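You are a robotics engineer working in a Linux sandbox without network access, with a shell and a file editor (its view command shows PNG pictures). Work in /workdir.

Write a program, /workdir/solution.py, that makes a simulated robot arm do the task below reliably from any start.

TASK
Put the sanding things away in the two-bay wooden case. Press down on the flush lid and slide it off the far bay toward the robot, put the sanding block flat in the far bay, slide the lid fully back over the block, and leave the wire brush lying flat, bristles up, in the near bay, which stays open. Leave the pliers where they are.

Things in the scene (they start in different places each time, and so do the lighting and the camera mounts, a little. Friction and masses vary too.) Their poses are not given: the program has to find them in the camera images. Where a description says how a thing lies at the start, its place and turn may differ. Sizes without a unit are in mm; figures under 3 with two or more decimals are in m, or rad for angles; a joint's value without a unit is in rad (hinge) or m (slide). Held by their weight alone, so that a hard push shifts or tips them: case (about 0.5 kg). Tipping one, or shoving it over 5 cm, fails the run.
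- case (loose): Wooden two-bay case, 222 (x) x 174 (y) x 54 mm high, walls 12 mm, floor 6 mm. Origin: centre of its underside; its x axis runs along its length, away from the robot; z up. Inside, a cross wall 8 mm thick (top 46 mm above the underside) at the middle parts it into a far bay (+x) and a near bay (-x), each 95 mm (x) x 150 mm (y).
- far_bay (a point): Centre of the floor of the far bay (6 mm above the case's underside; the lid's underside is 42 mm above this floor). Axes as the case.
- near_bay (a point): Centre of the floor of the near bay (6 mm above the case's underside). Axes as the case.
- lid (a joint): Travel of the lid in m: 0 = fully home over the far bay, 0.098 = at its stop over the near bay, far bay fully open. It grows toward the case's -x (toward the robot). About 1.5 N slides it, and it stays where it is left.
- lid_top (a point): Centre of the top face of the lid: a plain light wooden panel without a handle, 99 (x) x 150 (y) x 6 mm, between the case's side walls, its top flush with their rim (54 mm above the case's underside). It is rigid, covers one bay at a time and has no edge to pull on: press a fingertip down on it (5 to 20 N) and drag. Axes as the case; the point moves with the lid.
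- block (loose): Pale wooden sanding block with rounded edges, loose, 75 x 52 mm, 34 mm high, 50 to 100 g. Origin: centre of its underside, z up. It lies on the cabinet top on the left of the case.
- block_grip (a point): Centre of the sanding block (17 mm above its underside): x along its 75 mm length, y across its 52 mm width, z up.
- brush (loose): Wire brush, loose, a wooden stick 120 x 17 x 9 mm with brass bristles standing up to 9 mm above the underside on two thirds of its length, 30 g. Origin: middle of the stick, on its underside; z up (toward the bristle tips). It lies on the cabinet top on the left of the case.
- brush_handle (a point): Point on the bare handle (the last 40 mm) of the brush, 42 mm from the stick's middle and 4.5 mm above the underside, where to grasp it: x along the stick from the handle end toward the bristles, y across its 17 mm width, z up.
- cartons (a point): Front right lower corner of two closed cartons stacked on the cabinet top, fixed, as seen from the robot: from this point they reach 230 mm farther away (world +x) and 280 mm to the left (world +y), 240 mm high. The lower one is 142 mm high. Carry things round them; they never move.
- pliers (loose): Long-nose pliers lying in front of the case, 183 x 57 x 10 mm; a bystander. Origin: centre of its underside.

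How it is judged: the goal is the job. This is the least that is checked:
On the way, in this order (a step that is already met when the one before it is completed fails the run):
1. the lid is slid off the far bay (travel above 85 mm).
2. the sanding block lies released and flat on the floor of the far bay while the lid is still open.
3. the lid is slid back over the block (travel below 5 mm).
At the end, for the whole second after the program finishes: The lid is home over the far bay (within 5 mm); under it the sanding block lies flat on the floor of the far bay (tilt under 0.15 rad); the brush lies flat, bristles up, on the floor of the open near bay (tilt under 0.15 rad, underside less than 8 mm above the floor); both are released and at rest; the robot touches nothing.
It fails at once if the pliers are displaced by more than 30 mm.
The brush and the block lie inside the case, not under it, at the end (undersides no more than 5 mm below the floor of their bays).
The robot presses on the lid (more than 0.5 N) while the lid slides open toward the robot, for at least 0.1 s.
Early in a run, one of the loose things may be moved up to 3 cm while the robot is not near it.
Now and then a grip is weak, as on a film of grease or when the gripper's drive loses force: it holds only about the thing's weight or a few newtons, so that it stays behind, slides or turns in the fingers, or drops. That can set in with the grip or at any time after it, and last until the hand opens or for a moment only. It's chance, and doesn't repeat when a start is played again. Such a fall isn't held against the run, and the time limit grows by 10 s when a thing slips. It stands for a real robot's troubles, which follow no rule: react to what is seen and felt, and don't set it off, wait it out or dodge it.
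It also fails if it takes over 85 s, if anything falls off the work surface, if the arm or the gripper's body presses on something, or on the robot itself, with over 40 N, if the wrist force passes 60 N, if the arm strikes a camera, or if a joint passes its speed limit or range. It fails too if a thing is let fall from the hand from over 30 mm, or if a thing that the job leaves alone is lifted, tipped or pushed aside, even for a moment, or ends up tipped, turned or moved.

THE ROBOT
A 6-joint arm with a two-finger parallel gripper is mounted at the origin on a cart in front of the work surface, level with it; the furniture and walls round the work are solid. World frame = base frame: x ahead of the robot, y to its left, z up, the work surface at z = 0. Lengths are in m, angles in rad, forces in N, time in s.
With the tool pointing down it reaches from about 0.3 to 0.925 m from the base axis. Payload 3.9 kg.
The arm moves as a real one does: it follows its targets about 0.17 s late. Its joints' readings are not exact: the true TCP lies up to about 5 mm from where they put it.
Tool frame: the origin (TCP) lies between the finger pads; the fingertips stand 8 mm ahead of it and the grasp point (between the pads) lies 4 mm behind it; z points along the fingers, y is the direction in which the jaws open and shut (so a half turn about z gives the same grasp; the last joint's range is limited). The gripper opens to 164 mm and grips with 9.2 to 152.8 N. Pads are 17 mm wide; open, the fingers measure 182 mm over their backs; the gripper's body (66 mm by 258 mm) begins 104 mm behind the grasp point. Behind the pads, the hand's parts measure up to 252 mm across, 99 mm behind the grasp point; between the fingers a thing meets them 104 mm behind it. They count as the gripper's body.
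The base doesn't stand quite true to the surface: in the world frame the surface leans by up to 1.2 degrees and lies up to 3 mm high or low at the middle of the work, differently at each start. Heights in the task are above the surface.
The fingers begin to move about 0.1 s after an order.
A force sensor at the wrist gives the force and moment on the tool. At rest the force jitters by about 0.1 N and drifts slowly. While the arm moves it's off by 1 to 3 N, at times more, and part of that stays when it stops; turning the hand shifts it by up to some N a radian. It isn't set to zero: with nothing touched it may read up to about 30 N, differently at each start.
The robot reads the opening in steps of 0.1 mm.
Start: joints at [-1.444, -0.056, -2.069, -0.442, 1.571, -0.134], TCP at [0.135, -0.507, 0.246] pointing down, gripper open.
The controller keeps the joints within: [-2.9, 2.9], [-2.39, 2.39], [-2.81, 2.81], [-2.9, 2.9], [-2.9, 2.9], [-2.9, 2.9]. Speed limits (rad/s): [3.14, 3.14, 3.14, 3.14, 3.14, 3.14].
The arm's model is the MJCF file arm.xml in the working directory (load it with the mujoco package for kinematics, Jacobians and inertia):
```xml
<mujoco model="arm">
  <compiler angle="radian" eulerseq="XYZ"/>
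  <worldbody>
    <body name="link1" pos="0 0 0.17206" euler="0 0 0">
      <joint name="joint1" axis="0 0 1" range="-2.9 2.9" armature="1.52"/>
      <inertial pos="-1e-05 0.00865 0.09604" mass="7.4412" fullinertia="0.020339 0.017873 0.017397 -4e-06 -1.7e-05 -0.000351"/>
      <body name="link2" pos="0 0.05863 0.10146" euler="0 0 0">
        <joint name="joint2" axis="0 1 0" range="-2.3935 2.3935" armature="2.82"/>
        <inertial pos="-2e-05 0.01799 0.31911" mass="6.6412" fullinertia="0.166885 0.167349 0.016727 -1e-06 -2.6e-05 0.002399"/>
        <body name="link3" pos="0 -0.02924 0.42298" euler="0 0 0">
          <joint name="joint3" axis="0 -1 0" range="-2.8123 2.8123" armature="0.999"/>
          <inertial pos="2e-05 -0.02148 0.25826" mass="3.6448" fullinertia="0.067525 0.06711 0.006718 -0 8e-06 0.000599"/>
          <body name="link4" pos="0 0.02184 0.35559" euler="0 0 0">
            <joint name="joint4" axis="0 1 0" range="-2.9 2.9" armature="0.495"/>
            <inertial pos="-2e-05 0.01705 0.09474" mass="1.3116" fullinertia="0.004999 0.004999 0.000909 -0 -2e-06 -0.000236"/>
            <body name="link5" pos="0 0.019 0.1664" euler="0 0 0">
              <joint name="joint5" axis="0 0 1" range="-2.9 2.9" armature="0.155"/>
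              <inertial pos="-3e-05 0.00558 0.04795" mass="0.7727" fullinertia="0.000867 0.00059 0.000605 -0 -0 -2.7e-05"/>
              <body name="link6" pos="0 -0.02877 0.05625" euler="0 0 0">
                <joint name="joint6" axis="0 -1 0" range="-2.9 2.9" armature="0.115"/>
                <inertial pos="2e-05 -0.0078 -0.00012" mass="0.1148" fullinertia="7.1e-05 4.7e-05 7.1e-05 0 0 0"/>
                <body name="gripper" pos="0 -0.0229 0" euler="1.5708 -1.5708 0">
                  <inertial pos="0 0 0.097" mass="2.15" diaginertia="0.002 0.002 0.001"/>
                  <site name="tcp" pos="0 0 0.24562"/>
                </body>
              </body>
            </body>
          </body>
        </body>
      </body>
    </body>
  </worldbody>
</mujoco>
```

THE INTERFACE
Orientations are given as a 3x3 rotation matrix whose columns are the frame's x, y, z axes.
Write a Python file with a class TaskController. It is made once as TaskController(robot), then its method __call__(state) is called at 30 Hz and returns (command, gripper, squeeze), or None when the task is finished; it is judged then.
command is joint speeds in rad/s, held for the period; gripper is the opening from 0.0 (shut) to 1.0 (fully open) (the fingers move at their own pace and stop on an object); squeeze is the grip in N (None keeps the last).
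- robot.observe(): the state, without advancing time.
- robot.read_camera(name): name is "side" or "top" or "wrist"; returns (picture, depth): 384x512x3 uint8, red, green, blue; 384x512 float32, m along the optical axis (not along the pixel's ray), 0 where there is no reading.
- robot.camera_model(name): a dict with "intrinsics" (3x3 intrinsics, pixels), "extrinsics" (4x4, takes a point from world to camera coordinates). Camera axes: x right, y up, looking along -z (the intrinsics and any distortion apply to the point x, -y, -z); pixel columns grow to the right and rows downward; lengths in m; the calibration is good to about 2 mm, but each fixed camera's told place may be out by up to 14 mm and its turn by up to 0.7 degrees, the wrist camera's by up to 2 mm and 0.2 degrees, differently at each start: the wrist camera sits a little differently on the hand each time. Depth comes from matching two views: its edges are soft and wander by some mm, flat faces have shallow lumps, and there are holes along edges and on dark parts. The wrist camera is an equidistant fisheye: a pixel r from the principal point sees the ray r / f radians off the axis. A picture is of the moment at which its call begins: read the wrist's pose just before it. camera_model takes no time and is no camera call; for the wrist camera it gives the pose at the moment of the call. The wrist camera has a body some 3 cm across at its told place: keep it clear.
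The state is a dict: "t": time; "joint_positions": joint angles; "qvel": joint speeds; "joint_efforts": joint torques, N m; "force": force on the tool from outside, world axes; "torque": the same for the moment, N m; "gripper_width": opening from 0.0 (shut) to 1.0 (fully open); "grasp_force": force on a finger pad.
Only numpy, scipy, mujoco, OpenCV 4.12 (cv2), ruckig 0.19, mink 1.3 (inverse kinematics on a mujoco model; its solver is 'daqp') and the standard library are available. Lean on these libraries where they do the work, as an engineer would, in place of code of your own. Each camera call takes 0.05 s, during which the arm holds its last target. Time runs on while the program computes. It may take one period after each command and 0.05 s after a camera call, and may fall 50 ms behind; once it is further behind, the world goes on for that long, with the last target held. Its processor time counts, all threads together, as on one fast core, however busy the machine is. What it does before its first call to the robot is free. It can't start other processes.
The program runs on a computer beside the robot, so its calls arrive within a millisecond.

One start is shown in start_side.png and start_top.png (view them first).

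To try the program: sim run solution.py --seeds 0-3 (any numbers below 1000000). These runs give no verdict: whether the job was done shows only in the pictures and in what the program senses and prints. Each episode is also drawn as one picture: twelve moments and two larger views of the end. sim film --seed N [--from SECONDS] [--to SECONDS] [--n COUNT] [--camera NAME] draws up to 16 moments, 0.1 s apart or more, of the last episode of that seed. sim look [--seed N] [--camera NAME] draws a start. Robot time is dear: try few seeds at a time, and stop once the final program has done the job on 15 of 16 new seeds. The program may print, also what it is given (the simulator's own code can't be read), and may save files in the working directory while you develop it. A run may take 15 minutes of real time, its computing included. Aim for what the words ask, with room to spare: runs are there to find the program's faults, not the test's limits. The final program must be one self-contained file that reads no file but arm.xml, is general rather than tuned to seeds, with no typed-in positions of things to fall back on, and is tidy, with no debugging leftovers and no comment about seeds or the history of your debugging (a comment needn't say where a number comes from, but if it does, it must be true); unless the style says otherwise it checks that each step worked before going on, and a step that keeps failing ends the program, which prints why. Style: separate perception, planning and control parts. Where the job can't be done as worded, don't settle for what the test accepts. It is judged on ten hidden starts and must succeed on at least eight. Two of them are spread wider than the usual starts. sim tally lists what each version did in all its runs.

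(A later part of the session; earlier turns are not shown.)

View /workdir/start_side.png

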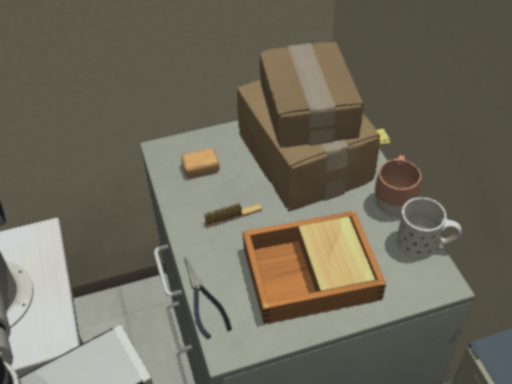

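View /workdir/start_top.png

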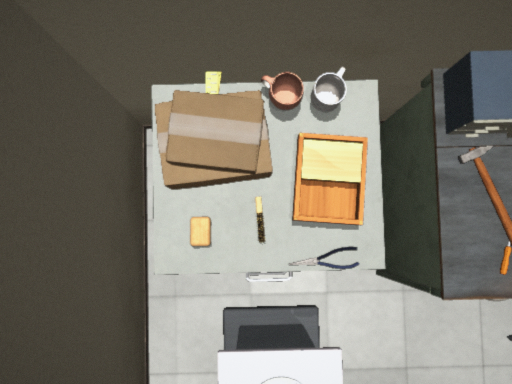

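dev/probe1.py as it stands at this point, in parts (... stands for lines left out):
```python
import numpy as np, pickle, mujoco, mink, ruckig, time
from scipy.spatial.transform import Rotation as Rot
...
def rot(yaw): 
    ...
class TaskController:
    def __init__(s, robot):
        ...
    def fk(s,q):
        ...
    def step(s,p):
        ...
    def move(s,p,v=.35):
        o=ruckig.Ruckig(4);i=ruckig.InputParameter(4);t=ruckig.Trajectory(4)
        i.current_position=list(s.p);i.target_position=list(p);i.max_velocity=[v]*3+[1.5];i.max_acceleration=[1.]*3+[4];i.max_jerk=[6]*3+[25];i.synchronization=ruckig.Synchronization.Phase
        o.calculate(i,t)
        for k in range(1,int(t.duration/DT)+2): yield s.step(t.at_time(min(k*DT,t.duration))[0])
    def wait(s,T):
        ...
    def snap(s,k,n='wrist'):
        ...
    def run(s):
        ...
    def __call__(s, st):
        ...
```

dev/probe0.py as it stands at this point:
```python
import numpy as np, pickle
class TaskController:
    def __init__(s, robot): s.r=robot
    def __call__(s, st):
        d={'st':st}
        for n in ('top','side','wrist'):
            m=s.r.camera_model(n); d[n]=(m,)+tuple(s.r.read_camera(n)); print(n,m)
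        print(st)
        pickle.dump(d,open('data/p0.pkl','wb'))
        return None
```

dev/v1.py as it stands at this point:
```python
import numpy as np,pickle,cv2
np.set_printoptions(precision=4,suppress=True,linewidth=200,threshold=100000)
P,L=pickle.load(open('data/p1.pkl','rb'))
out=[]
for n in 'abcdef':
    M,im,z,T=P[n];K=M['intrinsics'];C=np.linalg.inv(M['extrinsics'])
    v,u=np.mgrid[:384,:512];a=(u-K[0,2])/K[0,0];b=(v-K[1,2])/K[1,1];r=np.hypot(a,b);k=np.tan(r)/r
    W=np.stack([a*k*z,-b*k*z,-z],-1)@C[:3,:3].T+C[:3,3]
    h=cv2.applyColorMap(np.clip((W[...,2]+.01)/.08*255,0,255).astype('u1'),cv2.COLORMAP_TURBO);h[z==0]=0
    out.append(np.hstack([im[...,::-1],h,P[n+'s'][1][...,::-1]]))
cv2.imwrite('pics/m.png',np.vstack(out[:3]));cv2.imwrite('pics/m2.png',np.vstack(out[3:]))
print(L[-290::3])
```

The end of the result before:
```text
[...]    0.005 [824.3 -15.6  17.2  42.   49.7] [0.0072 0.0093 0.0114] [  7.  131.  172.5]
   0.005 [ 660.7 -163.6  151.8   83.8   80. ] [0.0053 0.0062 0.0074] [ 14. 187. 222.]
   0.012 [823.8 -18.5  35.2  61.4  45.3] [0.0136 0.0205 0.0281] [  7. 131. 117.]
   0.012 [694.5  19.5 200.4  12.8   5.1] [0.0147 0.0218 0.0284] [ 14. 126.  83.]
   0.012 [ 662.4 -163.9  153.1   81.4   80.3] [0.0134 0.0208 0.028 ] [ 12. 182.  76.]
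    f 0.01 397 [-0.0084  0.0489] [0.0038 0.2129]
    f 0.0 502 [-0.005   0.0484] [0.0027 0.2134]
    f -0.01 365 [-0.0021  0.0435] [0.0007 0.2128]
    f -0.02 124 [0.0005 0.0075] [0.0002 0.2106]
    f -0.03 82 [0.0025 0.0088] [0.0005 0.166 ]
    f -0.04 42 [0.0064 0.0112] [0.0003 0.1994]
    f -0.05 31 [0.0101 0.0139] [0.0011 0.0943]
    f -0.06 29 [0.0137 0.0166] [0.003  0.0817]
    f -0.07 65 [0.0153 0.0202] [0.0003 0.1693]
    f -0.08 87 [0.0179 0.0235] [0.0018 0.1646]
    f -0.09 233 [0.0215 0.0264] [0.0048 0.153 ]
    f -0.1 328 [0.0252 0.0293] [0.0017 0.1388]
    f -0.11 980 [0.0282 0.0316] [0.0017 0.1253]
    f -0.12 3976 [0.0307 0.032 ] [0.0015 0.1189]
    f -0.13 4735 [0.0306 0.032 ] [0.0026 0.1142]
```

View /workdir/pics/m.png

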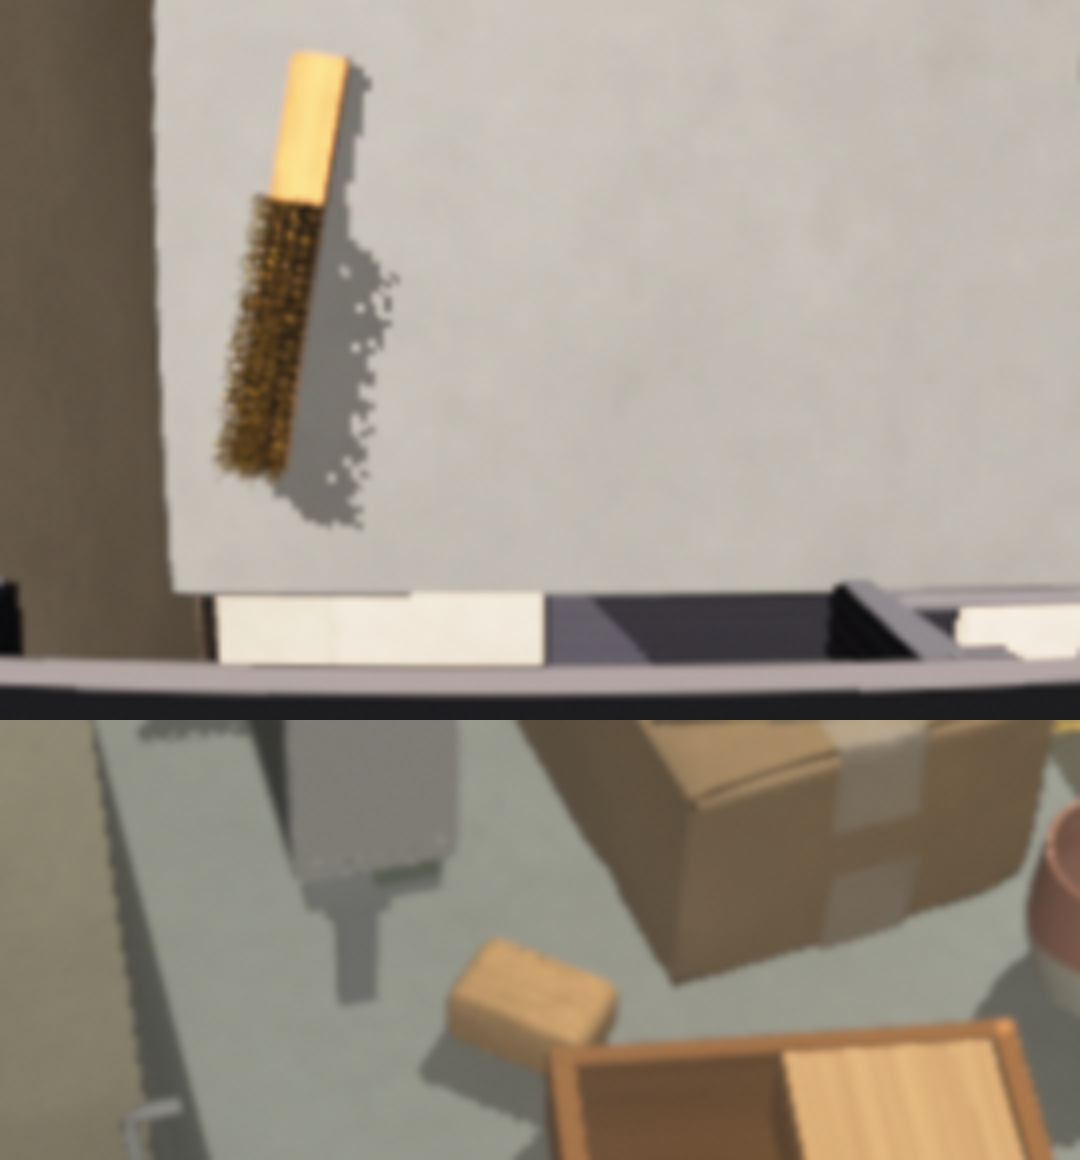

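```bash
cd /workdir; cat > solution.py <<'E'
"""Put the sanding block and the wire brush away in the two-bay case.

Perception measures the things with the wrist camera, planning picks grasps and
paths that keep the hand clear, control moves the arm, and Job ties them together:
it looks, acts, and looks again to check every step.

Poses are 4x4 matrices in the world frame. A "hand pose" has its origin at the TCP,
x toward the wrist camera, y along the jaws and z from the fingertips to the wrist.
"""
import itertools
from dataclasses import dataclass

import cv2
import mink
import mujoco
import numpy as np
import ruckig
from scipy.optimize import least_squares
from scipy.spatial.transform import Rotation

DT = 1 / 30

CASE_SIZE = np.array([0.222, 0.174, 0.054])
CASE_WALL = 0.012
CASE_FLOOR = 0.006
CROSS_WALL = np.array([0.008, 0.150, 0.046])
BAY_SIZE = np.array([0.095, 0.150])
BAY_X = (BAY_SIZE[0] + CROSS_WALL[0]) / 2
LID_SIZE = np.array([0.099, 0.150, 0.006])
LID_HOME, LID_OPEN = 0.0, 0.098
BLOCK_SIZE = np.array([0.075, 0.052, 0.034])
BRUSH_SIZE = np.array([0.120, 0.017, 0.023])  # height with the bristles, as the camera sees them
STICK_HEIGHT = 0.009

MAX_OPENING = 0.164
FINGERTIP = 0.008
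FINGER_WIDTH = 0.017
FINGER_THICKNESS = 0.011
FINGER_LENGTH = 0.100
HAND_BOXES = (  # lower and upper corners in the hand frame: body, camera, wrist
    ((-0.033, -0.129, FINGER_LENGTH), (0.033, 0.129, 0.250)),
    ((0.030, -0.034, 0.207), (0.089, 0.006, 0.250)),
    ((-0.050, -0.050, 0.245), (0.050, 0.050, 0.380)),
)


class StepFailed(Exception):
    """A step of the job did not work; the message says why."""


# ---------------------------------------------------------------- geometry

def pose(x=0.0, y=0.0, z=0.0, yaw=0.0, pitch=0.0, roll=0.0):
    cy, cp, cr = np.cos([yaw, pitch, roll])
    sy, sp, sr = np.sin([yaw, pitch, roll])
    return np.array([[cy * cp, cy * sp * sr - sy * cr, cy * sp * cr + sy * sr, x],
                     [sy * cp, sy * sp * sr + cy * cr, sy * sp * cr - cy * sr, y],
                     [-sp, cp * sr, cp * cr, z],
                     [0.0, 0.0, 0.0, 1.0]])


def wrap(angle):
    return (angle + np.pi) % (2 * np.pi) - np.pi


def bearing(frame):
    return np.arctan2(frame[1, 3], frame[0, 3])


def coordinates(frame):
    """Inverse of pose(). The yaw is unwrapped about the bearing, as the last joint needs."""
    yaw = bearing(frame) + wrap(np.arctan2(frame[1, 0], frame[0, 0]) - bearing(frame))
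    pitch = -np.arcsin(np.clip(frame[2, 0], -1, 1))
    return np.array([*frame[:3, 3], yaw, pitch, np.arctan2(frame[2, 1], frame[2, 2])])


def frame_from(origin, z_axis, x_hint=(1.0, 0.0, 0.0)):
    z = z_axis / np.linalg.norm(z_axis)
    y = np.cross(z, x_hint)
    y /= np.linalg.norm(y)
    frame = np.eye(4)
    frame[:3] = np.column_stack([np.cross(y, z), y, z, origin])
    return frame


def from_frame(frame, points):
    return points @ frame[:3, :3].T + frame[:3, 3]


def into_frame(frame, points):
    return (points - frame[:3, 3]) @ frame[:3, :3]


def raised(frame, height):
    return pose(z=height) @ frame


def at_height(frame, z):
    return raised(frame, z - frame[2, 3])


def tilt(frame):
    return np.arccos(np.clip(frame[2, 2], -1, 1))


def box_distance(points, low, high):
    """Signed distance of points from an axis-aligned box, negative inside."""
    excess = np.maximum(np.asarray(low) - points, points - np.asarray(high))
    return np.linalg.norm(np.maximum(excess, 0), axis=-1) + np.minimum(excess.max(axis=-1), 0)


def standing_box(size, x=0.0, z=0.0):
    """Lower and upper corner of a box whose underside is centred on (x, 0, z)."""
    low = np.array([x - size[0] / 2, -size[1] / 2, z])
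    return low, low + size


def box_corners(size):
    return np.array(list(itertools.product(*zip(*standing_box(size)))))


# -------------------------------------------------------------- perception

@dataclass
class Case:
    pose: np.ndarray
    travel: float

    @property
    def lid_x(self):
        return LID_SIZE[0] / 2 - self.travel

    @property
    def rim_z(self):
        return self.pose[2, 3] + CASE_SIZE[2]

    def boxes(self):
        """The floor, the four walls, the cross wall and the lid, in the case's frame."""
        x, y, z = CASE_SIZE * [0.5, 0.5, 1]
        return [((-x, -y, 0), (x, y, CASE_FLOOR)),
                ((-x, -y, 0), (CASE_WALL - x, y, z)), ((x - CASE_WALL, -y, 0), (x, y, z)),
                ((-x, -y, 0), (x, CASE_WALL - y, z)), ((-x, y - CASE_WALL, 0), (x, y, z)),
                standing_box(CROSS_WALL), standing_box(LID_SIZE, self.lid_x, z - LID_SIZE[2])]

    def distance(self, points):
        local = into_frame(self.pose, points)
        return np.min([box_distance(local, *box) for box in self.boxes()], axis=0)

    def top_points(self):
        """World points that cover the top faces of the walls and the lid."""
        points = []
        for low, high in self.boxes()[1:]:
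            xs, ys = (np.linspace(low[i], high[i], int((high[i] - low[i]) / 0.008) + 2) for i in (0, 1))
            points += itertools.product(xs, ys, [high[2]])
        return from_frame(self.pose, np.array(points))


class Camera:
    """Turns the pictures of one camera into rays and points."""

    def __init__(self, robot, name):
        self.robot, self.name = robot, name
        k = robot.camera_model(name)["intrinsics"]
        rows, columns = np.mgrid[:384, :512]
        a, b = (columns - k[0, 2]) / k[0, 0], (rows - k[1, 2]) / k[1, 1]
        if name == "wrist":
            angle = np.maximum(np.hypot(a, b), 1e-9)
            a, b = a * np.tan(angle) / angle, b * np.tan(angle) / angle
        self.rays = np.dstack([a, -b, -np.ones_like(a)])

    def read(self):
        frame = np.linalg.inv(self.robot.camera_model(self.name)["extrinsics"])
        picture, depth = self.robot.read_camera(self.name)
        return frame, picture, depth

    def points(self, frame, depth):
        return from_frame(frame, self.rays * depth[..., None])


def kernel(size):
    return np.ones((size, size), np.uint8)


def grown(mask, size):
    return cv2.dilate(mask.astype(np.uint8), kernel(size)) > 0


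def largest_patch(mask, counted):
    """The connected part of mask that has the most pixels in counted."""
    count, labels = cv2.connectedComponents(mask.astype(np.uint8))
    sizes = np.bincount(labels[counted], minlength=count + 1)
    return labels == 1 + np.argmax(sizes[1:])


def bounding_rectangle(xy):
    """Centre, direction of the long side, length and width of the least rectangle round xy."""
    centre, (a, b), degrees = cv2.minAreaRect((xy * 1000).astype(np.float32))
    yaw = np.radians(degrees) + (np.pi / 2 if b > a else 0)
    return np.array(centre) / 1000, wrap(2 * yaw) / 2, max(a, b) / 1000, min(a, b) / 1000


def find_work_area(camera):
    """Lower and upper xy corner of the cabinet top: the level patch ahead of the robot."""
    frame, _, depth = camera.read()
    depth = cv2.medianBlur(depth, 5)
    x, y, z = np.moveaxis(camera.points(frame, depth), -1, 0)
    level = cv2.morphologyEx(((depth > 0) & (abs(z - 0.02) < 0.07)).astype(np.uint8), cv2.MORPH_OPEN, kernel(21))
    patch = largest_patch(level, (x > 0.3) & (abs(y) < x / 2))
    if patch.sum() < 5000:
        raise StepFailed("the cabinet top is not to be seen")
    return np.percentile(np.column_stack([x[patch], y[patch]]), [0.2, 99.8], axis=0)


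class View:
    """One wrist picture. Its points are in a frame that lies in the cabinet top, so z is height."""

    HAND_DEPTH = 0.255

    def __init__(self, camera, area):
        frame, picture, depth = camera.read()
        depth = np.where(depth > 0, depth, cv2.medianBlur(depth, 5))
        hue, saturation, self.brightness = cv2.split(cv2.cvtColor(picture, cv2.COLOR_RGB2HSV))
        self.hidden = grown((depth > 0) & (depth < self.HAND_DEPTH), 11)
        self.hidden[[0, -1]] = self.hidden[:, [0, -1]] = True
        self.valid = (depth > 0) & ~self.hidden
        self.smooth = self.valid & (cv2.morphologyEx(depth, cv2.MORPH_GRADIENT, kernel(3)) < 0.016)
        self.world = camera.points(frame, depth)
        xy = self.world[..., :2]
        self.in_area = ((xy > area[0] - 0.05) & (xy < area[1] + 0.05)).all(axis=-1)
        bare = self.smooth & self.in_area & (abs(self.world[..., 2]) < 0.02) & (saturation < 70)
        if bare.sum() < 1000:
            raise StepFailed("the wrist camera does not see the cabinet top")
        self.frame = self._fit_surface(self.world[bare][::7])
        self.points = into_frame(self.frame, self.world)
        self.height = self.points[..., 2]
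        self.eye = into_frame(self.frame, frame[:3, 3])
        self.wooden = self.in_area & (hue > 4) & (hue < 38) & (saturation > np.median(saturation[bare]) + 20)

    @staticmethod
    def _fit_surface(points):
        design = np.column_stack([points[:, :2], np.ones(len(points))])
        keep = np.ones(len(points), bool)
        for tolerance in (0.008, 0.004, 0.003, 0.002, 0.002):
            plane = np.linalg.lstsq(design[keep], points[keep, 2], rcond=None)[0]
            keep = abs(design @ plane - points[:, 2]) < tolerance
        return frame_from([0, 0, plane[2]], np.array([-plane[0], -plane[1], 1]))

    def cut(self, mask, height):
        """Where the rays of the masked pixels pass the given height."""
        rays = self.points[mask] - self.eye
        return self.eye + rays * ((height - self.eye[2]) / rays[:, 2:])

    def standing_points(self, low, high, cell):
        """The highest world point of every xy cell, among those between two heights."""
        mask = self.smooth & (self.height > low) & (self.height < high)
        points = self.world[cv2.morphologyEx(mask.astype(np.uint8), cv2.MORPH_OPEN, kernel(3)) > 0]
        points = points[np.argsort(-points[:, 2])]
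        cells = np.floor(points[:, :2] / cell).astype(int) @ [10000, 1]
        return points[np.unique(cells, return_index=True)[1]]


def find_case(view, last=None):
    """Fit the case's outline to what stands at the height of its rim, then find the lid."""
    rim = view.valid & view.wooden & (abs(view.height - CASE_SIZE[2]) < 0.005)
    rim = cv2.morphologyEx(rim.astype(np.uint8), cv2.MORPH_CLOSE, kernel(3))
    patch = largest_patch(rim, cv2.erode(rim, kernel(9)) > 0)
    covered = view.hidden | (view.valid & (view.height > CASE_SIZE[2] + 0.006))
    edge = patch & grown(~patch, 3) & view.valid & ~grown(covered, 7)
    if edge.sum() < 200:
        raise StepFailed("the case is not to be seen")
    outline = view.cut(edge, CASE_SIZE[2])
    half = CASE_SIZE[:2] / 2

    def misfit(guess):
        local = into_frame(pose(guess[0], guess[1], 0, guess[2]), outline)
        return abs(box_distance(local[:, :2], -half, half) + CASE_WALL / 2) - CASE_WALL / 2

    centre, yaw, _, _ = bounding_rectangle(outline[:, :2])
    yaw = wrap(4 * yaw) / 4
    guesses = [[*(centre + shift * np.array([np.cos(yaw), np.sin(yaw)])), yaw] for shift in (0, -0.012, 0.012)]
    if last is not None:
        guesses.append(coordinates(np.linalg.inv(view.frame) @ last.pose)[[0, 1, 3]])
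    fit = min((least_squares(misfit, guess, loss="cauchy", f_scale=0.002, x_scale=[1, 1, 10], max_nfev=12)
               for guess in guesses), key=lambda result: result.cost)
    if np.mean(abs(fit.fun) < 0.004) < 0.5:
        raise StepFailed("what stands at the rim's height is not shaped like the case")
    local = pose(fit.x[0], fit.x[1], 0, fit.x[2])
    return Case(view.frame @ local, find_lid_travel(view, local))


def find_lid_travel(view, case_frame):
    """The travel that best explains which rays into the case end at the rim's height."""
    seen = view.valid & view.wooden & (view.height < CASE_SIZE[2] + 0.005)
    x, y, _ = into_frame(case_frame, view.cut(seen, CASE_SIZE[2])).T
    inside = (abs(x) < LID_SIZE[0] - 0.008) & (abs(y) < LID_SIZE[1] / 2 - 0.01)
    order = np.argsort(x[inside])
    x = x[inside][order]
    votes = np.where(view.height[seen][inside][order] > CASE_SIZE[2] - 0.004, 1, -1)
    total = np.concatenate([[0], np.cumsum(votes)])
    travels = np.arange(LID_HOME - 0.005, LID_OPEN + 0.005, 0.00025)
    score = total[np.searchsorted(x, LID_SIZE[0] - travels)] - total[np.searchsorted(x, -travels)]
    return float(travels[score == score.max()].mean())


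def wooden_clusters(view, case):
    """Points and brightness of each low wooden thing in view, other than the case."""
    mask = view.smooth & view.wooden & (view.height > 0.004)
    mask[mask] = case.distance(view.world[mask]) > 0.004
    mask = cv2.morphologyEx(mask.astype(np.uint8), cv2.MORPH_OPEN, kernel(2)).astype(bool) & mask
    points, brightness = view.points[mask], view.brightness[mask]
    if not len(points):
        return
    cells = tuple(((points[:, :2] - points[:, :2].min(axis=0)) / 0.003).astype(int).T)
    grid = np.zeros((cells[0].max() + 1, cells[1].max() + 1), np.uint8)
    grid[cells] = 1
    labels = cv2.connectedComponents(cv2.dilate(grid, kernel(2)))[1][cells]
    sizes = np.bincount(labels)
    for label in np.argsort(-sizes):
        member = labels == label
        if sizes[label] > 120 and points[member, 2].max() < 0.125:
            yield points[member], brightness[member]


def main_face(points):
    """Frame, z up, of the plane that holds the most points."""
    a, b, c = points[np.random.default_rng(0).integers(len(points), size=(3, 60))]
    normals = np.cross(b - a, c - a)
    lengths = np.linalg.norm(normals, axis=1)
    a, normals = a[lengths > 0], normals[lengths > 0] / lengths[lengths > 0, None]
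    inliers = abs(points @ normals.T - np.sum(a * normals, axis=1)) < 0.002
    face = points[inliers[:, np.argmax(inliers.sum(axis=0))]]
    normal = np.linalg.eigh(np.cov(face.T))[1][:, 0]
    return frame_from(face.mean(axis=0), normal * np.copysign(1, normal[2]))


def find_block(view, case):
    """Pose of the block from its upper face, however it lies; None if it is not in view."""
    for points, _ in wooden_clusters(view, case):
        face = main_face(points)
        local = into_frame(face, points)
        centre, yaw, length, width = bounding_rectangle(local[abs(local[:, 2]) < 0.008, :2])
        face = face @ pose(*centre, 0, yaw)
        if tilt(face) > 1.0 or face[2, 3] < 0.025 or abs(length - BLOCK_SIZE[0]) > 0.013:
            continue
        if abs(width - BLOCK_SIZE[1]) < 0.011:
            return view.frame @ face @ pose(z=-BLOCK_SIZE[2])
        if abs(width - BLOCK_SIZE[2]) < 0.008 and face[2, 3] > BLOCK_SIZE[1] - 0.006:
            on_side = pose(z=-BLOCK_SIZE[1] / 2, roll=np.pi / 2)
            return view.frame @ face @ on_side @ pose(z=-BLOCK_SIZE[2] / 2)
    return None


def find_brush(view, case):
    """Pose of the brush, x from the pale handle to the dark bristles; None if it is not in view."""
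    for points, brightness in wooden_clusters(view, case):
        centre, yaw, length, width = bounding_rectangle(points[:, :2])
        if not (0.085 < length < 0.135 and width < 0.036):
            continue
        along = into_frame(pose(*centre, 0, yaw), points)[:, 0]
        if np.median(brightness[along > length / 4]) > np.median(brightness[along < -length / 4]):
            yaw, along = yaw + np.pi, -along
        stations = np.linspace(-0.05, 0.40, 7) * length
        slices = [points[abs(along - station) < 0.006, 2] for station in stations]
        if min(map(len, slices)) == 0:
            continue
        slope = np.polyfit(stations, [np.percentile(z, 80) for z in slices], 1)[0]
        axis = pose(*centre, 0, yaw, -np.arctan(slope) if abs(slope) > 0.12 else 0)
        x, y, z = into_frame(axis, points).T
        end = np.percentile(x, 0.3)
        handle, bristles = x < end + 0.033, x > end + 0.05
        handle_top = np.percentile(z[handle], 70)
        handle_y, bristle_y = (np.percentile(y[part], [4, 96]).mean() for part in (handle, bristles))
        rise = np.percentile(z[bristles], 80) - handle_top
        top = view.frame @ axis @ pose(end + BRUSH_SIZE[0] / 2, handle_y, handle_top)
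        if rise > 0.004:
            return top @ pose(z=-STICK_HEIGHT)
        on_side = pose(z=-BRUSH_SIZE[1] / 2, roll=np.copysign(np.pi / 2, handle_y - bristle_y))
        return top @ on_side @ pose(z=-STICK_HEIGHT / 2)
    return None


class GripWatch:
    """Tells from the wrist camera's depth whether a thing has moved in the fingers."""

    def __init__(self, camera, hand, thing_pose, size):
        self.camera = camera
        frame, _, depth = camera.read()
        points = camera.points(frame, depth)
        mask = (depth > 0.18) & (depth < 0.28)
        on_thing = box_distance(into_frame(thing_pose, points[mask]), *standing_box(size, z=0.005)) < 0
        mask[mask] = on_thing & (into_frame(hand, points[mask])[:, 0] > 0.011)
        self.mask = cv2.erode(mask.astype(np.uint8), kernel(3)) > 0
        self.reference = depth[self.mask]

    def shift(self):
        depth = self.camera.read()[2][self.mask]
        change = abs(depth - self.reference)[depth > 0]
        return float(np.median(change)) if len(change) > 20 else 0.0


# ---------------------------------------------------------------- planning

@dataclass(frozen=True)
class Thing:
    """What the job needs to know of a thing to be put away."""
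    name: str
    size: np.ndarray
    find: object       # perception function
    bay_x: float       # centre of its bay along the case
    grip_point: tuple  # where the TCP goes, in the thing's frame
    grip_turns: tuple  # (yaw of the hand in the thing's frame, width between the pads)
    bay_turns: tuple   # (yaw in the case's frame, cost)
    squeeze: float
    headroom: float    # height above the rim at which it is carried

    def bay_margin(self, case, thing_pose):
        """Least gap between the thing's outline and the walls of its bay."""
        corners = into_frame(case.pose, from_frame(thing_pose, box_corners(self.size)))
        return np.min(BAY_SIZE / 2 - abs(corners[:, :2] - [self.bay_x, 0]))

    def is_stowed(self, case, thing_pose):
        local = np.linalg.inv(case.pose) @ thing_pose
        return (tilt(local) < 0.1 and abs(local[2, 3] - CASE_FLOOR) < 0.004
                and self.bay_margin(case, thing_pose) > -0.006)


BLOCK = Thing("block", BLOCK_SIZE, find_block, BAY_X, (0.0, 0.0, 0.016),
              tuple((k * np.pi / 2, BLOCK_SIZE[1 - k % 2]) for k in range(4)),
              tuple((k * np.pi / 2, 0.0) for k in range(4)), squeeze=35.0, headroom=0.020)
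# The brush goes in handle first if it can, so that a sagging tip trails over the wall.
BRUSH = Thing("brush", BRUSH_SIZE, find_brush, -BAY_X, (-0.035, 0.0, 0.0095),
              ((0.0, BRUSH_SIZE[1]), (np.pi, BRUSH_SIZE[1])),
              ((np.pi / 2, 0.0), (-np.pi / 2, 0.5)), squeeze=40.0, headroom=0.013)


@dataclass
class Transfer:
    pick: np.ndarray
    place: np.ndarray
    width: float    # of the thing between the pads
    opening: float  # of the jaws on the way down to it


class Kinematics:
    FLIP = pose(roll=np.pi)  # between the hand frame and the tool frame

    def __init__(self):
        self.model = mujoco.MjModel.from_xml_path("arm.xml")
        self.configuration = mink.Configuration(self.model)
        self.task = mink.FrameTask("tcp", "site", position_cost=1.0, orientation_cost=0.5)
        self.limits = [mink.ConfigurationLimit(self.model, min_distance_from_limits=0.03)]

    def forward(self, joints):
        self.configuration.update(joints)
        return self.configuration.get_transform_frame_to_world("tcp", "site").as_matrix() @ self.FLIP

    def inverse(self, hand, joints):
        """Joint angles for a hand pose that is close to that of the given joints."""
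        self.configuration.update(joints)
        self.task.set_target(mink.SE3.from_matrix(hand @ self.FLIP))
        for _ in range(2):
            speeds = mink.solve_ik(self.configuration, [self.task], DT, "daqp", 1e-6, limits=self.limits)
            self.configuration.integrate_inplace(speeds, DT)
        return self.configuration.q

    def reaches(self, hand, joints):
        """Whether the arm gets there with its wrist clear of its base and of the things."""
        for step in np.linspace(coordinates(self.forward(joints)), coordinates(hand), 8)[1:]:
            joints = self.inverse(pose(*step), joints)
        error = abs(self.forward(self.inverse(hand, joints)) - hand).max()
        wrist = self.configuration.data.body("link4").xpos
        spare = np.min(self.model.jnt_range[:, 1] - abs(joints))
        return error < 1e-3 and spare > 0.05 and wrist[2] > 0.18 and (np.hypot(*wrist[:2]) > 0.16 or wrist[2] > 0.3)


class Planner:
    """Chooses hand poses and paths that keep clear of what the cameras have seen."""

    TALL = 0.07          # anything higher at the start is a fixture: cartons, mugs, walls
    VIEW_HEIGHT = 0.17   # with the TCP this high, the hand's body passes over all of them
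    RELEASE_GAP = 0.012
    LEANS = (0.0, 0.17, -0.17, 0.34, -0.34, 0.52, -0.52, np.pi / 4, -np.pi / 4)

    def __init__(self, kinematics):
        self.kinematics = kinematics
        self.fixtures = np.empty((0, 3))
        self.clutter = np.empty((0, 3))

    def add_fixtures(self, view):
        """Remember the tall things in view as columns of points."""
        tops = view.standing_points(self.TALL, 0.33, 0.008)
        columns = np.vstack([self.fixtures] + [tops - [0, 0, drop] for drop in np.arange(0, 0.3, 0.05)])
        columns = columns[columns[:, 2] > 0.04]
        cells = np.floor(columns / [0.008, 0.008, 0.02]).astype(int) @ [1000000, 1000, 1]
        self.fixtures = columns[np.unique(cells, return_index=True)[1]]

    def set_clutter(self, view, case, thing, thing_pose):
        """Remember the case and all low things in view but the one to be moved."""
        points = view.standing_points(0.005, self.TALL, 0.004)
        other = box_distance(into_frame(thing_pose, points), *standing_box(thing.size)) > 0.007
        self.clutter = np.vstack([points[other & (case.distance(points) > 0.006)], case.top_points()])

    def body_clearance(self, hand):
        local = into_frame(hand, np.vstack([self.fixtures, self.clutter]))
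        local = local[(abs(local[:, 0]) < 0.12) & (abs(local[:, 1]) < 0.16) & (local[:, 2] > FINGER_LENGTH - 0.03)]
        return min(box_distance(local, *box).min(initial=0.03) for box in HAND_BOXES)

    def finger_clearance(self, hand, opening):
        local = into_frame(hand, self.clutter)
        local = local[abs(local[:, 0]) < 0.03]
        local[:, 1] = abs(local[:, 1])
        high = (FINGER_WIDTH / 2, opening / 2 + FINGER_THICKNESS, FINGER_LENGTH)
        return box_distance(local, (-FINGER_WIDTH / 2, opening / 2 - 0.006, -FINGERTIP), high).min(initial=0.02)

    @staticmethod
    def _crowding(clearance, least, ample):
        """A cost that is zero with ample clearance and infinite below the least."""
        return np.inf if clearance < least else 3 * max(0.0, (ample - clearance) / (ample - least)) ** 2

    def _body_cost(self, hand):
        return self._crowding(self.body_clearance(hand), 0.008, 0.028)

    def _finger_cost(self, hand, opening):
        return self._crowding(self.finger_clearance(hand, opening), 0.0, 0.008)

    @staticmethod
    def survey_poses(area):
        """Two poses from which the wrist camera sees the back and the front of the work area."""
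        y = area[:, 1].mean()
        return pose(area[1, 0] - 0.24, y - 0.08, 0.40), pose(area[0, 0] + 0.09, y, 0.40)

    @staticmethod
    def case_view(case):
        x, y, z, yaw, _, _ = coordinates(case.pose @ pose(-0.095, 0.014, 0.21))
        return pose(x, y, z, yaw)

    def thing_view(self, thing_pose):
        """A pose that has the wrist camera straight above the thing."""
        reach = max(np.hypot(*thing_pose[:2, 3]) - 0.069, 0.35)
        return pose(yaw=bearing(thing_pose)) @ pose(reach, 0.014, self.VIEW_HEIGHT + max(thing_pose[2, 3], 0))

    def lid_press(self, case, travel):
        """Hand pose with the shut fingertips on the lid, from which it can be slid to travel."""
        options = []
        for y, yaw in itertools.product((0.0, -0.02, 0.02), (0.0, 0.4, -0.4, 0.9, -0.9, np.pi / 2, -np.pi / 2)):
            start, end = (case.pose @ pose(x, y, CASE_SIZE[2] + FINGERTIP, yaw)
                          for x in (case.lid_x, case.lid_x + case.travel - travel))
            options.append((10 * abs(y) + 0.2 * abs(yaw) + self._body_cost(start) + self._body_cost(end), start))
        cost, start = min(options, key=lambda option: option[0])
        if np.isinf(cost):
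            raise StepFailed("there is no room for the hand above the lid")
        return start

    def bay_goals(self, thing, case):
        """(cost, pose) of the ways in which the thing may lie in its bay."""
        goals = []
        for (yaw, cost), skew, y in itertools.product(thing.bay_turns, (0.0, 0.15, -0.15),
                                                      (0.0, -0.012, 0.012, -0.025, 0.025)):
            goal = case.pose @ pose(thing.bay_x, y, CASE_FLOOR, yaw + skew)
            cost += abs(skew) + 5 * abs(y) + self._crowding(thing.bay_margin(case, goal), 0.005, 0.011)
            goals.append((cost, goal))
        return goals

    def _grasps(self, thing, thing_pose):
        """(cost, hand pose in the thing's frame, width, opening) of every grasp that has room."""
        for (yaw, width), lean in itertools.product(thing.grip_turns, self.LEANS):
            grip = raised(pose(*thing.grip_point, yaw, lean), 0.004 * abs(np.sin(lean)))
            hand = thing_pose @ grip
            if tilt(hand) > 0.85:
                continue
            cost, opening = min((self._finger_cost(hand, width + gap) + extra, width + gap)
                                for gap, extra in ((0.026, 0.0), (0.016, 0.2), (0.009, 0.8)))
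            cost += self._body_cost(hand) + tilt(hand) + 0.15 * abs(coordinates(hand)[3] - bearing(hand))
            if np.isfinite(cost):
                yield cost, grip, width, opening

    def transfer(self, thing, thing_pose, goals, joints):
        """The cheapest pair of a grasp and a goal that the arm can reach, or None."""
        options = []
        for grasp_cost, grip, width, opening in self._grasps(thing, thing_pose):
            pick = thing_pose @ grip
            pick_yaw = coordinates(pick)[3]
            for goal_cost, goal in goals:
                place = goal @ grip
                cost = grasp_cost + goal_cost + tilt(place) + 0.1 * abs(coordinates(place)[3] - pick_yaw)
                options.append((cost, Transfer(pick, place, width, opening)))
        best_cost, best, reachable = np.inf, None, {}
        for cost, option in sorted(options, key=lambda option: option[0]):
            if cost >= best_cost:
                break
            key = option.pick.tobytes()
            if key not in reachable:
                reachable[key] = self.kinematics.reaches(option.pick, joints)
            if not reachable[key]:
                continue
            cost += self._finger_cost(option.place, option.width + self.RELEASE_GAP)
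            if cost < best_cost:
                cost += self._body_cost(option.place)
            if cost < best_cost and self.kinematics.reaches(option.place, joints):
                best_cost, best = cost, option
        return best

    @staticmethod
    def _along(path):
        """Hand poses at short steps along a path."""
        for start, end in itertools.pairwise(map(coordinates, path)):
            sweep = np.linalg.norm((end - start)[:3]) + 0.13 * np.linalg.norm((end - start)[3:])
            for step in np.linspace(start, end, int(sweep / 0.02) + 2):
                yield pose(*step)

    def route(self, start, goal):
        """Waypoints to goal: straight if that is clear, else round the fixtures, else over them."""
        needed = min(0.022, self.body_clearance(start) - 0.002, self.body_clearance(goal) - 0.002)
        a, b = coordinates(start), coordinates(goal)
        routes = [[goal]]
        for pull, share in itertools.product((0.03, 0.06, 0.10, 0.14), (0.5, 0.75, 0.25)):
            via = a + share * (b - a)
            via[0] = max(via[0] - pull, min(a[0], b[0], 0.42))
            routes.append([pose(*via), goal])
        for waypoints in routes:
            if all(self.body_clearance(hand) >= needed for hand in self._along([start] + waypoints)):
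                return waypoints
        z = max(a[2], b[2], self.VIEW_HEIGHT + 0.1 * max(tilt(start), tilt(goal)))
        return [at_height(start, z), at_height(goal, z), goal]

    def resting_place(self, thing, thing_pose, pick, path, hand):
        """The hand pose nearest to hand, under the path, at which the thing can be set down."""
        held = np.linalg.inv(pick) @ thing_pose
        half = thing.size[:2] / 2
        spots = [at_height(spot, pick[2, 3]) for spot in self._along(path)]
        for spot in sorted(spots, key=lambda spot: np.linalg.norm(spot[:2, 3] - hand[:2, 3])):
            room = box_distance(into_frame(spot @ held, self.clutter)[:, :2], -half, half).min()
            if room > 0.028 and self.body_clearance(spot) > 0.02:
                return spot
        return pick


# ----------------------------------------------------------------- control

class Arm:
    """Motion primitives. Each is a generator that yields the joint speeds of one period."""

    JOINT_SPEED = 2.4
    BUMP_FORCE = 22.0
    TOUCH_FORCE = 2.5
    PRESS_FORCE = 9.0

    def __init__(self, kinematics, state):
        self.kinematics = kinematics
        self.state = state
        self.joints = np.array(state["joint_positions"])
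        self.target = kinematics.forward(self.joints)
        self.opening, self.squeeze = MAX_OPENING, 20.0
        self.bias = np.array(state["force"])

    @property
    def hand(self):
        return self.kinematics.forward(self.state["joint_positions"])

    @property
    def force(self):
        return self.state["force"] - self.bias

    @property
    def width(self):
        return self.state["gripper_width"] * MAX_OPENING

    def step(self, target):
        speeds = (self.kinematics.inverse(target, self.joints) - self.joints) / DT
        speeds /= max(1.0, abs(speeds).max() / self.JOINT_SPEED)
        self.joints = self.joints + speeds * DT
        self.target = target
        return speeds

    def hold(self, seconds):
        for _ in range(round(seconds / DT)):
            yield self.step(self.target)

    def settle(self):
        """Wait until the arm has caught up with its target."""
        for _ in range(24):
            yield self.step(self.target)
            if abs(self.state["qvel"]).max() < 0.012:
                return

    def tare(self):
        """Zero the force reading; the hand must touch nothing."""
        yield from self.settle()
        readings = []
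        for _ in range(3):
            yield self.step(self.target)
            readings.append(self.state["force"])
        self.bias = np.mean(readings, axis=0)

    def move(self, goal, speed=0.45, acceleration=1.4, stop=None):
        """Move in a straight line. Brakes and returns False if stop() comes true."""
        request, output = ruckig.InputParameter(6), ruckig.OutputParameter(6)
        request.current_position = coordinates(self.target).round(7).tolist()
        request.target_position = coordinates(goal).round(7).tolist()
        scale = np.array([1, 1, 1, 4, 2, 2])
        request.max_velocity = (speed * scale).tolist()
        request.max_acceleration = (acceleration * scale).tolist()
        request.max_jerk = (10 * acceleration * scale).tolist()
        request.synchronization = ruckig.Synchronization.Phase
        generator, result, arrives = ruckig.Ruckig(6, DT), ruckig.Result.Working, True
        limit = max(self.BUMP_FORCE, np.linalg.norm(self.force) + 8)
        while result == ruckig.Result.Working:
            result = generator.update(request, output)
            output.pass_to_input(request)
            yield self.step(pose(*output.new_position))
            if np.linalg.norm(self.force) > limit:
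                self.target = self.hand
                yield from self.hold(0.4)
                raise StepFailed("the hand ran into something")
            if arrives and stop is not None and stop():
                request.control_interface = ruckig.ControlInterface.Velocity
                arrives = False
        return arrives

    def follow(self, waypoints, **options):
        for waypoint in waypoints:
            if not (yield from self.move(waypoint, **options)):
                return False
        return True

    def touch_down(self, distance, speed=0.012):
        """Go down until the hand feels a support, and rest on it. Returns whether it did."""
        yield from self.tare()
        offset = self.target[2, 3] - self.hand[2, 3]
        lowest = self.target[2, 3] - distance
        for _ in range(round((distance / speed + 0.25) / DT)):
            yield self.step(at_height(self.target, max(self.target[2, 3] - speed * DT, lowest)))
            if self.force[2] > self.TOUCH_FORCE:
                yield self.step(at_height(self.target, self.hand[2, 3] + offset))
                return True
        return False

    def drag(self, direction, normal, distance):
        """Press on a surface and slide along it, until a stop is felt near distance or just past it."""
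        sideways = np.cross(normal, direction)

        def advance(length):
            lift = np.clip(0.0003 * (self.force @ normal - self.PRESS_FORCE), -0.004, 0.004)
            give = 0.0004 * (self.force @ sideways)
            return self.step(pose(*(direction * length + (normal * lift + sideways * give) * DT)) @ self.target)

        self.target = raised(self.target, -0.0006)
        for tick in range(45):
            yield advance(0.0)
            if tick > 5 and self.force @ normal > 0.8 * self.PRESS_FORCE:
                break
        start, sent, speed, resistance = self.hand[:3, 3], 0.0, 0.0, []
        while sent < distance + 0.007:
            speed = min(speed + 0.3 * DT, 0.08, max(0.012, 4 * (distance - 0.002 - sent)))
            sent += speed * DT
            yield advance(speed * DT)
            resistance.append(-self.force @ direction)
            left = distance - (self.hand[:3, 3] - start) @ direction
            excess = np.mean(resistance[-2:]) - np.median(resistance)
            if left < -0.002 or excess > (2.5 if left < 0.003 else 8.0):
                break
        yield advance((self.hand[:3, 3] - self.target[:3, 3]) @ direction)

    def set_opening(self, opening):
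        """Order an opening and wait until the fingers have it."""
        self.opening = opening
        for _ in range(45):
            if abs(self.width - opening) < 0.002:
                return
            yield self.step(self.target)

    def grip(self, squeeze):
        """Shut the fingers and wait until they have stopped."""
        self.opening, self.squeeze = 0.0, squeeze
        widths = []
        while len(widths) < 9 or (np.ptp(widths[-5:]) > 0.0003 and len(widths) < 50):
            yield self.step(self.target)
            widths.append(self.width)


class SlipMonitor:
    """Watches a held thing through the fingers and, a few times a second, the wrist camera."""

    def __init__(self, arm, watch):
        self.arm, self.watch = arm, watch
        self.width = arm.width
        self.next_picture = arm.state["t"]
        self.shifted = False

    def lost(self):
        return self.arm.width < 0.4 * self.width

    def slipped(self):
        if not self.shifted and self.arm.state["t"] >= self.next_picture:
            self.next_picture = self.arm.state["t"] + 0.3
            self.shifted = self.watch.shift() > 0.003
        return self.shifted or abs(self.arm.width - self.width) > 0.004


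# --------------------------------------------------------------------- job

class Job:
    ATTEMPTS = 4

    def __init__(self, robot, kinematics, arm):
        self.arm = arm
        self.planner = Planner(kinematics)
        self.top, self.wrist = Camera(robot, "top"), Camera(robot, "wrist")
        self.area = self.view = self.case = None
        self.last_seen = {}

    def run(self):
        try:
            yield from self.insist("survey the cabinet top", self.survey)
            yield from self.insist("open the lid", self.slide_lid, LID_OPEN)
            yield from self.insist("put the block away", self.stow, BLOCK)
            yield from self.insist("close the lid", self.slide_lid, LID_HOME)
            yield from self.insist("put the brush away", self.stow, BRUSH)
            yield from self.insist("leave the lid closed", self.slide_lid, LID_HOME)
            print("Done: the block is under the closed lid and the brush lies in the near bay.")
        except StepFailed as failure:
            print(f"Stopped: {failure}.")

    def insist(self, what, step, *arguments):
        for attempt in range(1, self.ATTEMPTS + 1):
            try:
                return (yield from step(*arguments))
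            except StepFailed as failure:
                reason = str(failure)
                print(f"{self.arm.state['t']:.1f} s: attempt {attempt} to {what} failed: {reason}.")
                yield from self.rise()
        raise StepFailed(f"could not {what}: {reason}")

    def rise(self):
        """Bring the fingertips straight up, clear of the case and of anything on it."""
        z = CASE_SIZE[2] + BLOCK_SIZE[2] + 0.025
        if self.arm.target[2, 3] < z:
            yield from self.arm.move(at_height(self.arm.target, z))

    def travel(self, goal):
        yield from self.arm.follow(self.planner.route(self.arm.target, goal))

    def look(self, viewpoint):
        if abs(viewpoint - self.arm.target).max() > 0.01:
            yield from self.travel(viewpoint)
        yield from self.arm.tare()
        self.view = View(self.wrist, self.area)

    def look_at_case(self):
        for _ in range(2):
            before = self.case
            yield from self.look(self.planner.case_view(before))
            self.case = find_case(self.view, before)
            if np.linalg.norm(self.case.pose[:2, 3] - before.pose[:2, 3]) < 0.012:
                return

    def survey(self):
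        if self.area is None:
            self.area = find_work_area(self.top)
        self.arm.opening = 0.0
        for viewpoint in self.planner.survey_poses(self.area):
            yield from self.look(viewpoint)
            self.planner.add_fixtures(self.view)
        self.case = find_case(self.view)
        self.last_seen = {thing.name: thing.find(self.view, self.case) for thing in (BLOCK, BRUSH)}

    def slide_lid(self, travel):
        tolerance = 0.0025 if travel == LID_HOME else 0.004
        yield from self.look_at_case()
        stroke = self.case.travel - travel
        if abs(stroke) < tolerance:
            return
        press = self.planner.lid_press(self.case, travel)
        self.arm.opening = 0.0
        yield from self.travel(raised(press, 0.025))
        yield from self.arm.set_opening(0.0)
        yield from self.arm.move(raised(press, 0.005))
        if not (yield from self.arm.touch_down(0.012)):
            raise StepFailed("the fingertips did not meet the lid")
        yield from self.arm.drag(np.sign(stroke) * self.case.pose[:3, 0], self.case.pose[:3, 2], abs(stroke))
        yield from self.arm.move(raised(self.arm.target, 0.025))
        yield from self.look_at_case()
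        if abs(self.case.travel - travel) >= tolerance:
            raise StepFailed(f"the lid stands at {1000 * self.case.travel:.0f} mm")

    def locate(self, thing):
        """Measure the thing from straight above, searching the work area for it if need be."""
        for _ in range(2):
            if self.last_seen[thing.name] is None:
                yield from self.look(self.planner.survey_poses(self.area)[1])
                self.case = find_case(self.view, self.case)
                self.last_seen[thing.name] = thing.find(self.view, self.case)
            if self.last_seen[thing.name] is None:
                break
            yield from self.look(self.planner.thing_view(self.last_seen[thing.name]))
            found = self.last_seen[thing.name] = thing.find(self.view, self.case)
            if found is not None:
                return found
        raise StepFailed(f"the {thing.name} is not to be seen")

    def stow(self, thing):
        self.arm.opening = thing.size[1] + 0.026
        thing_pose = yield from self.locate(thing)
        if thing.is_stowed(self.case, thing_pose):
            return
        self.planner.set_clutter(self.view, self.case, thing, thing_pose)
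        plan = self.planner.transfer(thing, thing_pose, self.planner.bay_goals(thing, self.case), self.arm.joints)
        if plan is None:
            raise StepFailed(f"the {thing.name} lies so that no grasp has room")
        monitor = yield from self.pick(thing, thing_pose, plan)
        yield from self.carry(thing, thing_pose, plan, monitor)
        yield from self.look_at_case()
        found = self.last_seen[thing.name] = thing.find(self.view, self.case)
        if found is None or not thing.is_stowed(self.case, found):
            raise StepFailed(f"the {thing.name} does not lie flat in its bay")

    def pick(self, thing, thing_pose, plan):
        arm = self.arm
        arm.opening = plan.opening
        yield from self.travel(at_height(plan.pick, max(plan.pick[2, 3] + 0.045, self.case.rim_z + 0.025)))
        yield from arm.set_opening(plan.opening)
        yield from arm.hold(0.1)
        if thing.grip_point[2] - FINGERTIP < 0.004:  # a thin thing: feel for what it lies on
            yield from arm.move(raised(plan.pick, 0.004), speed=0.2)
            if (yield from arm.touch_down(0.009)):
                yield from arm.move(raised(arm.target, 0.001))
        else:
            yield from arm.move(plan.pick, speed=0.2)
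        yield from arm.settle()
        yield from arm.grip(thing.squeeze)
        width = arm.width
        if abs(width - plan.width) > 0.006:
            yield from arm.set_opening(plan.opening)
            raise StepFailed(f"the fingers closed to {1000 * width:.0f} mm, which does not fit the {thing.name}")
        return SlipMonitor(arm, GripWatch(self.wrist, arm.hand, thing_pose, thing.size))

    def carry(self, thing, thing_pose, plan, monitor):
        """Take the gripped thing low over the rim to its place. If it slips, to the nearest safe spot."""
        arm = self.arm
        grasp = arm.target
        hang = max(plan.pick[2, 3] - from_frame(thing_pose, box_corners(thing.size))[:, 2].min(), thing.grip_point[2])
        z = max(self.case.rim_z + hang, grasp[2, 3]) + thing.headroom
        above_place = at_height(plan.place, z)
        path = [at_height(grasp, z)]
        path += self.planner.route(path[0], above_place)
        gentle = {"speed": 0.3, "acceleration": 1.0}
        if (yield from arm.follow(path, stop=monitor.slipped, **gentle)):
            return (yield from self.set_down(plan.place, plan, monitor))
        print(f"{arm.state['t']:.1f} s: the {thing.name} slips in the fingers.")
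        spot = self.planner.resting_place(thing, thing_pose, plan.pick, path, arm.target)
        to_spot, to_place = (np.linalg.norm(end[:2, 3] - arm.target[:2, 3]) for end in (spot, plan.place))
        end = spot if 2 * to_spot < to_place else plan.place
        detour = self.planner.route(arm.target, at_height(end, arm.target[2, 3]))
        yield from arm.follow(detour, stop=monitor.lost, **gentle)
        yield from self.set_down(end, plan, monitor)
        if end is spot:
            self.last_seen[thing.name] = spot @ np.linalg.inv(plan.pick) @ thing_pose
            raise StepFailed(f"the grip on the {thing.name} did not hold")

    def set_down(self, place, plan, monitor):
        """Lower the held thing until it is felt to stand, let go of it and rise."""
        arm = self.arm
        if not monitor.lost():
            yield from arm.hold(0.1)
            early = 0.022 if monitor.slipped() else 0.005
            approach = at_height(place, min(place[2, 3] + early, arm.target[2, 3]))
            free = arm.force[2]
            yield from arm.move(approach, speed=0.1, acceleration=0.7, stop=lambda: arm.force[2] - free > 7)
            if arm.force[2] - free > 7:
                yield from arm.move(raised(arm.hand, 0.003))
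            distance = arm.target[2, 3] - place[2, 3]
            yield from arm.touch_down(distance + 0.006, speed=0.012 if distance < 0.01 else 0.02)
        yield from arm.set_opening(max(plan.width, arm.width) + Planner.RELEASE_GAP)
        yield from self.rise()


class TaskController:
    def __init__(self, robot):
        cv2.setNumThreads(1)
        kinematics = Kinematics()
        self.arm = Arm(kinematics, robot.observe())
        self.steps = Job(robot, kinematics, self.arm).run()

    def __call__(self, state):
        self.arm.state = state
        speeds = next(self.steps, None)
        if speeds is None:
            return None
        return speeds, self.arm.opening / MAX_OPENING, self.arm.squeeze
E
cat > dev/hooks.py <<'E'

# ---- dev instrumentation
import pickle, time
np.set_printoptions(precision=4,suppress=True,linewidth=200)
_D={'pics':[],'log':[],'shift':[]}; _S={}
def _t(): return round(_S['arm'].state['t'],2)
_vi=View.__init__
def _v(s,cam,area):
    r=cam.read
    def rd():
        o=r(); _D['pics'].append((_t(),)+o); return o
    cam.read=rd
    try: _vi(s,cam,area)
    finally: del cam.read
    _D['area']=area;_D['rays']=cam.rays
View.__init__=_v
_fc=find_case
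def find_case(v,l=None):
    c=_fc(v,l); print(_t(),'case',coordinates(c.pose)[:4],'lid %.1f'%(c.travel*1000)); return c
def _wrapf(th):
    f=th.find
    def g(v,c):
        p=f(v,c); print(_t(),th.name,None if p is None else (coordinates(p),'margin %.1f'%(1000*th.bay_margin(c,p)),'z %.1f'%(1000*into_frame(c.pose,p[:3,3])[2]))); return p
    object.__setattr__(th,'find',g)
_wrapf(BLOCK);_wrapf(BRUSH)
_tr=Planner.transfer
def _tr2(s,*a):
    t=time.process_time();p=_tr(s,*a);t=time.process_time()-t
    if p: print('  plan %.2fs'%t,coordinates(p.pick)[3:],coordinates(p.place)[3:],p.width,round(p.opening,3),'clr',np.array([s.body_clearance(p.pick),s.body_clearance(p.place),s.finger_clearance(p.pick,p.opening)]))
    else: print('  no plan %.2fs'%t)
    return p
Planner.transfer=_tr2
_sh=GripWatch.shift
def _sh2(s):
    x=_sh(s);_D['shift'].append((_t(),round(x*1000,1),int(s.mask.sum())));return x
GripWatch.shift=_sh2
_TC=TaskController
class TaskController(_TC):
    def __init__(s,r):
        super().__init__(r);_S['arm']=s.arm;s.id='%06d'%(time.time()*1000%1e6)
    def __call__(s,st):
        o=None
        try: o=super().__call__(st)
        finally:
            if o is None:
                print('id',s.id,'max shift',max([x[1] for x in _D['shift']]+[0]),{x[2] for x in _D['shift']});pickle.dump(_D,open(f'data/r{s.id}.pkl','wb'))
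        if o is not None:
            if 'fault' in _S: o=_S['fault'](s,st,o)
            _D['log'].append(np.r_[st['t'],coordinates(s.arm.target)[:4],s.arm.hand[:3,3],s.arm.force,s.arm.width,st['grasp_force']])
        return o
E
cat > dev/run.sh <<'E'
cd /workdir; cat solution.py dev/hooks.py $2 > dev/traced.py; sim run dev/traced.py --seeds $1
E
cat > dev/off0.py <<'E'
import sys;sys.path.insert(0,'.')
from solution import *
import pickle,time
np.set_printoptions(precision=4,suppress=True,linewidth=200)
class R:
    def __init__(s,d):s.d=d
    def camera_model(s,n):return s.d[0]
    def read_camera(s,n):return s.d[1:3]
d=pickle.load(open('data/p0.pkl','rb'));area=find_work_area(Camera(R(d['top']),'top'));print(area)
P,L=pickle.load(open('data/p1.pkl','rb'));c=None
K=Kinematics();pl=Planner(K)
for n in 'abcdef':
    cam=Camera(R(P[n]),'wrist');t=time.time();v=View(cam,area);t1=time.time()
    if n=='a':pl.add_fixtures(v);print(len(pl.fixtures))
    if n in 'acdf':c=find_case(v,c);print(n,coordinates(c.pose),c.travel,t1-t,time.time()-t1)
    for th in(BLOCK,BRUSH):
        t=time.time();p=th.find(v,c);print('  ',n,th.name,None if p is None else coordinates(p),time.time()-t)
        if p is not None:
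            t=time.time();pl.set_clutter(v,c,th,p);x=pl.transfer(th,p,pl.bay_goals(th,c),d['st']['joint_positions']);print('      ',coordinates(x.pick),coordinates(x.place),x.width,x.opening,time.time()-t)
            t=time.time();print('      ',[coordinates(w)[:4] for w in pl.route(at_height(x.pick,.09),at_height(x.place,.09))],time.time()-t)
a=Arm(K,d['st']);t=time.time();n=len(list(a.move(pose(.5,0,.4))));print(n,(time.time()-t)/n,coordinates(K.forward(a.joints)))
k=itertools.count();print(len(list(a.move(pose(.5,.3,.2,.5),stop=lambda:next(k)>10))),coordinates(a.target),len(list(a.move(a.target))))
E
python dev/off0.py
```

```text
[[ 0.3389 -0.2742]
 [ 0.866   0.309 ]]
1729
a [ 0.6036 -0.1531  0.0044 -0.227  -0.017  -0.0076] -0.0004999999999999961 0.019966602325439453 0.025173187255859375
   a block [ 0.5157  0.0251  0.0008 -0.7639 -0.0151  0.0067] 0.017490148544311523
Traceback (most recent call last):
  File "/workdir/dev/off0.py", line 19, in <module>
    t=time.time();pl.set_clutter(v,c,th,p);x=pl.transfer(th,p,pl.bay_goals(th,c),d['st']['joint_positions']);print('      ',coordinates(x.pick),coordinates(x.place),x.width,x.opening,time.time()-t)
                                                                                                                                        ^^^^^^
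AttributeError: 'NoneType' object has no attribute 'pick'
```

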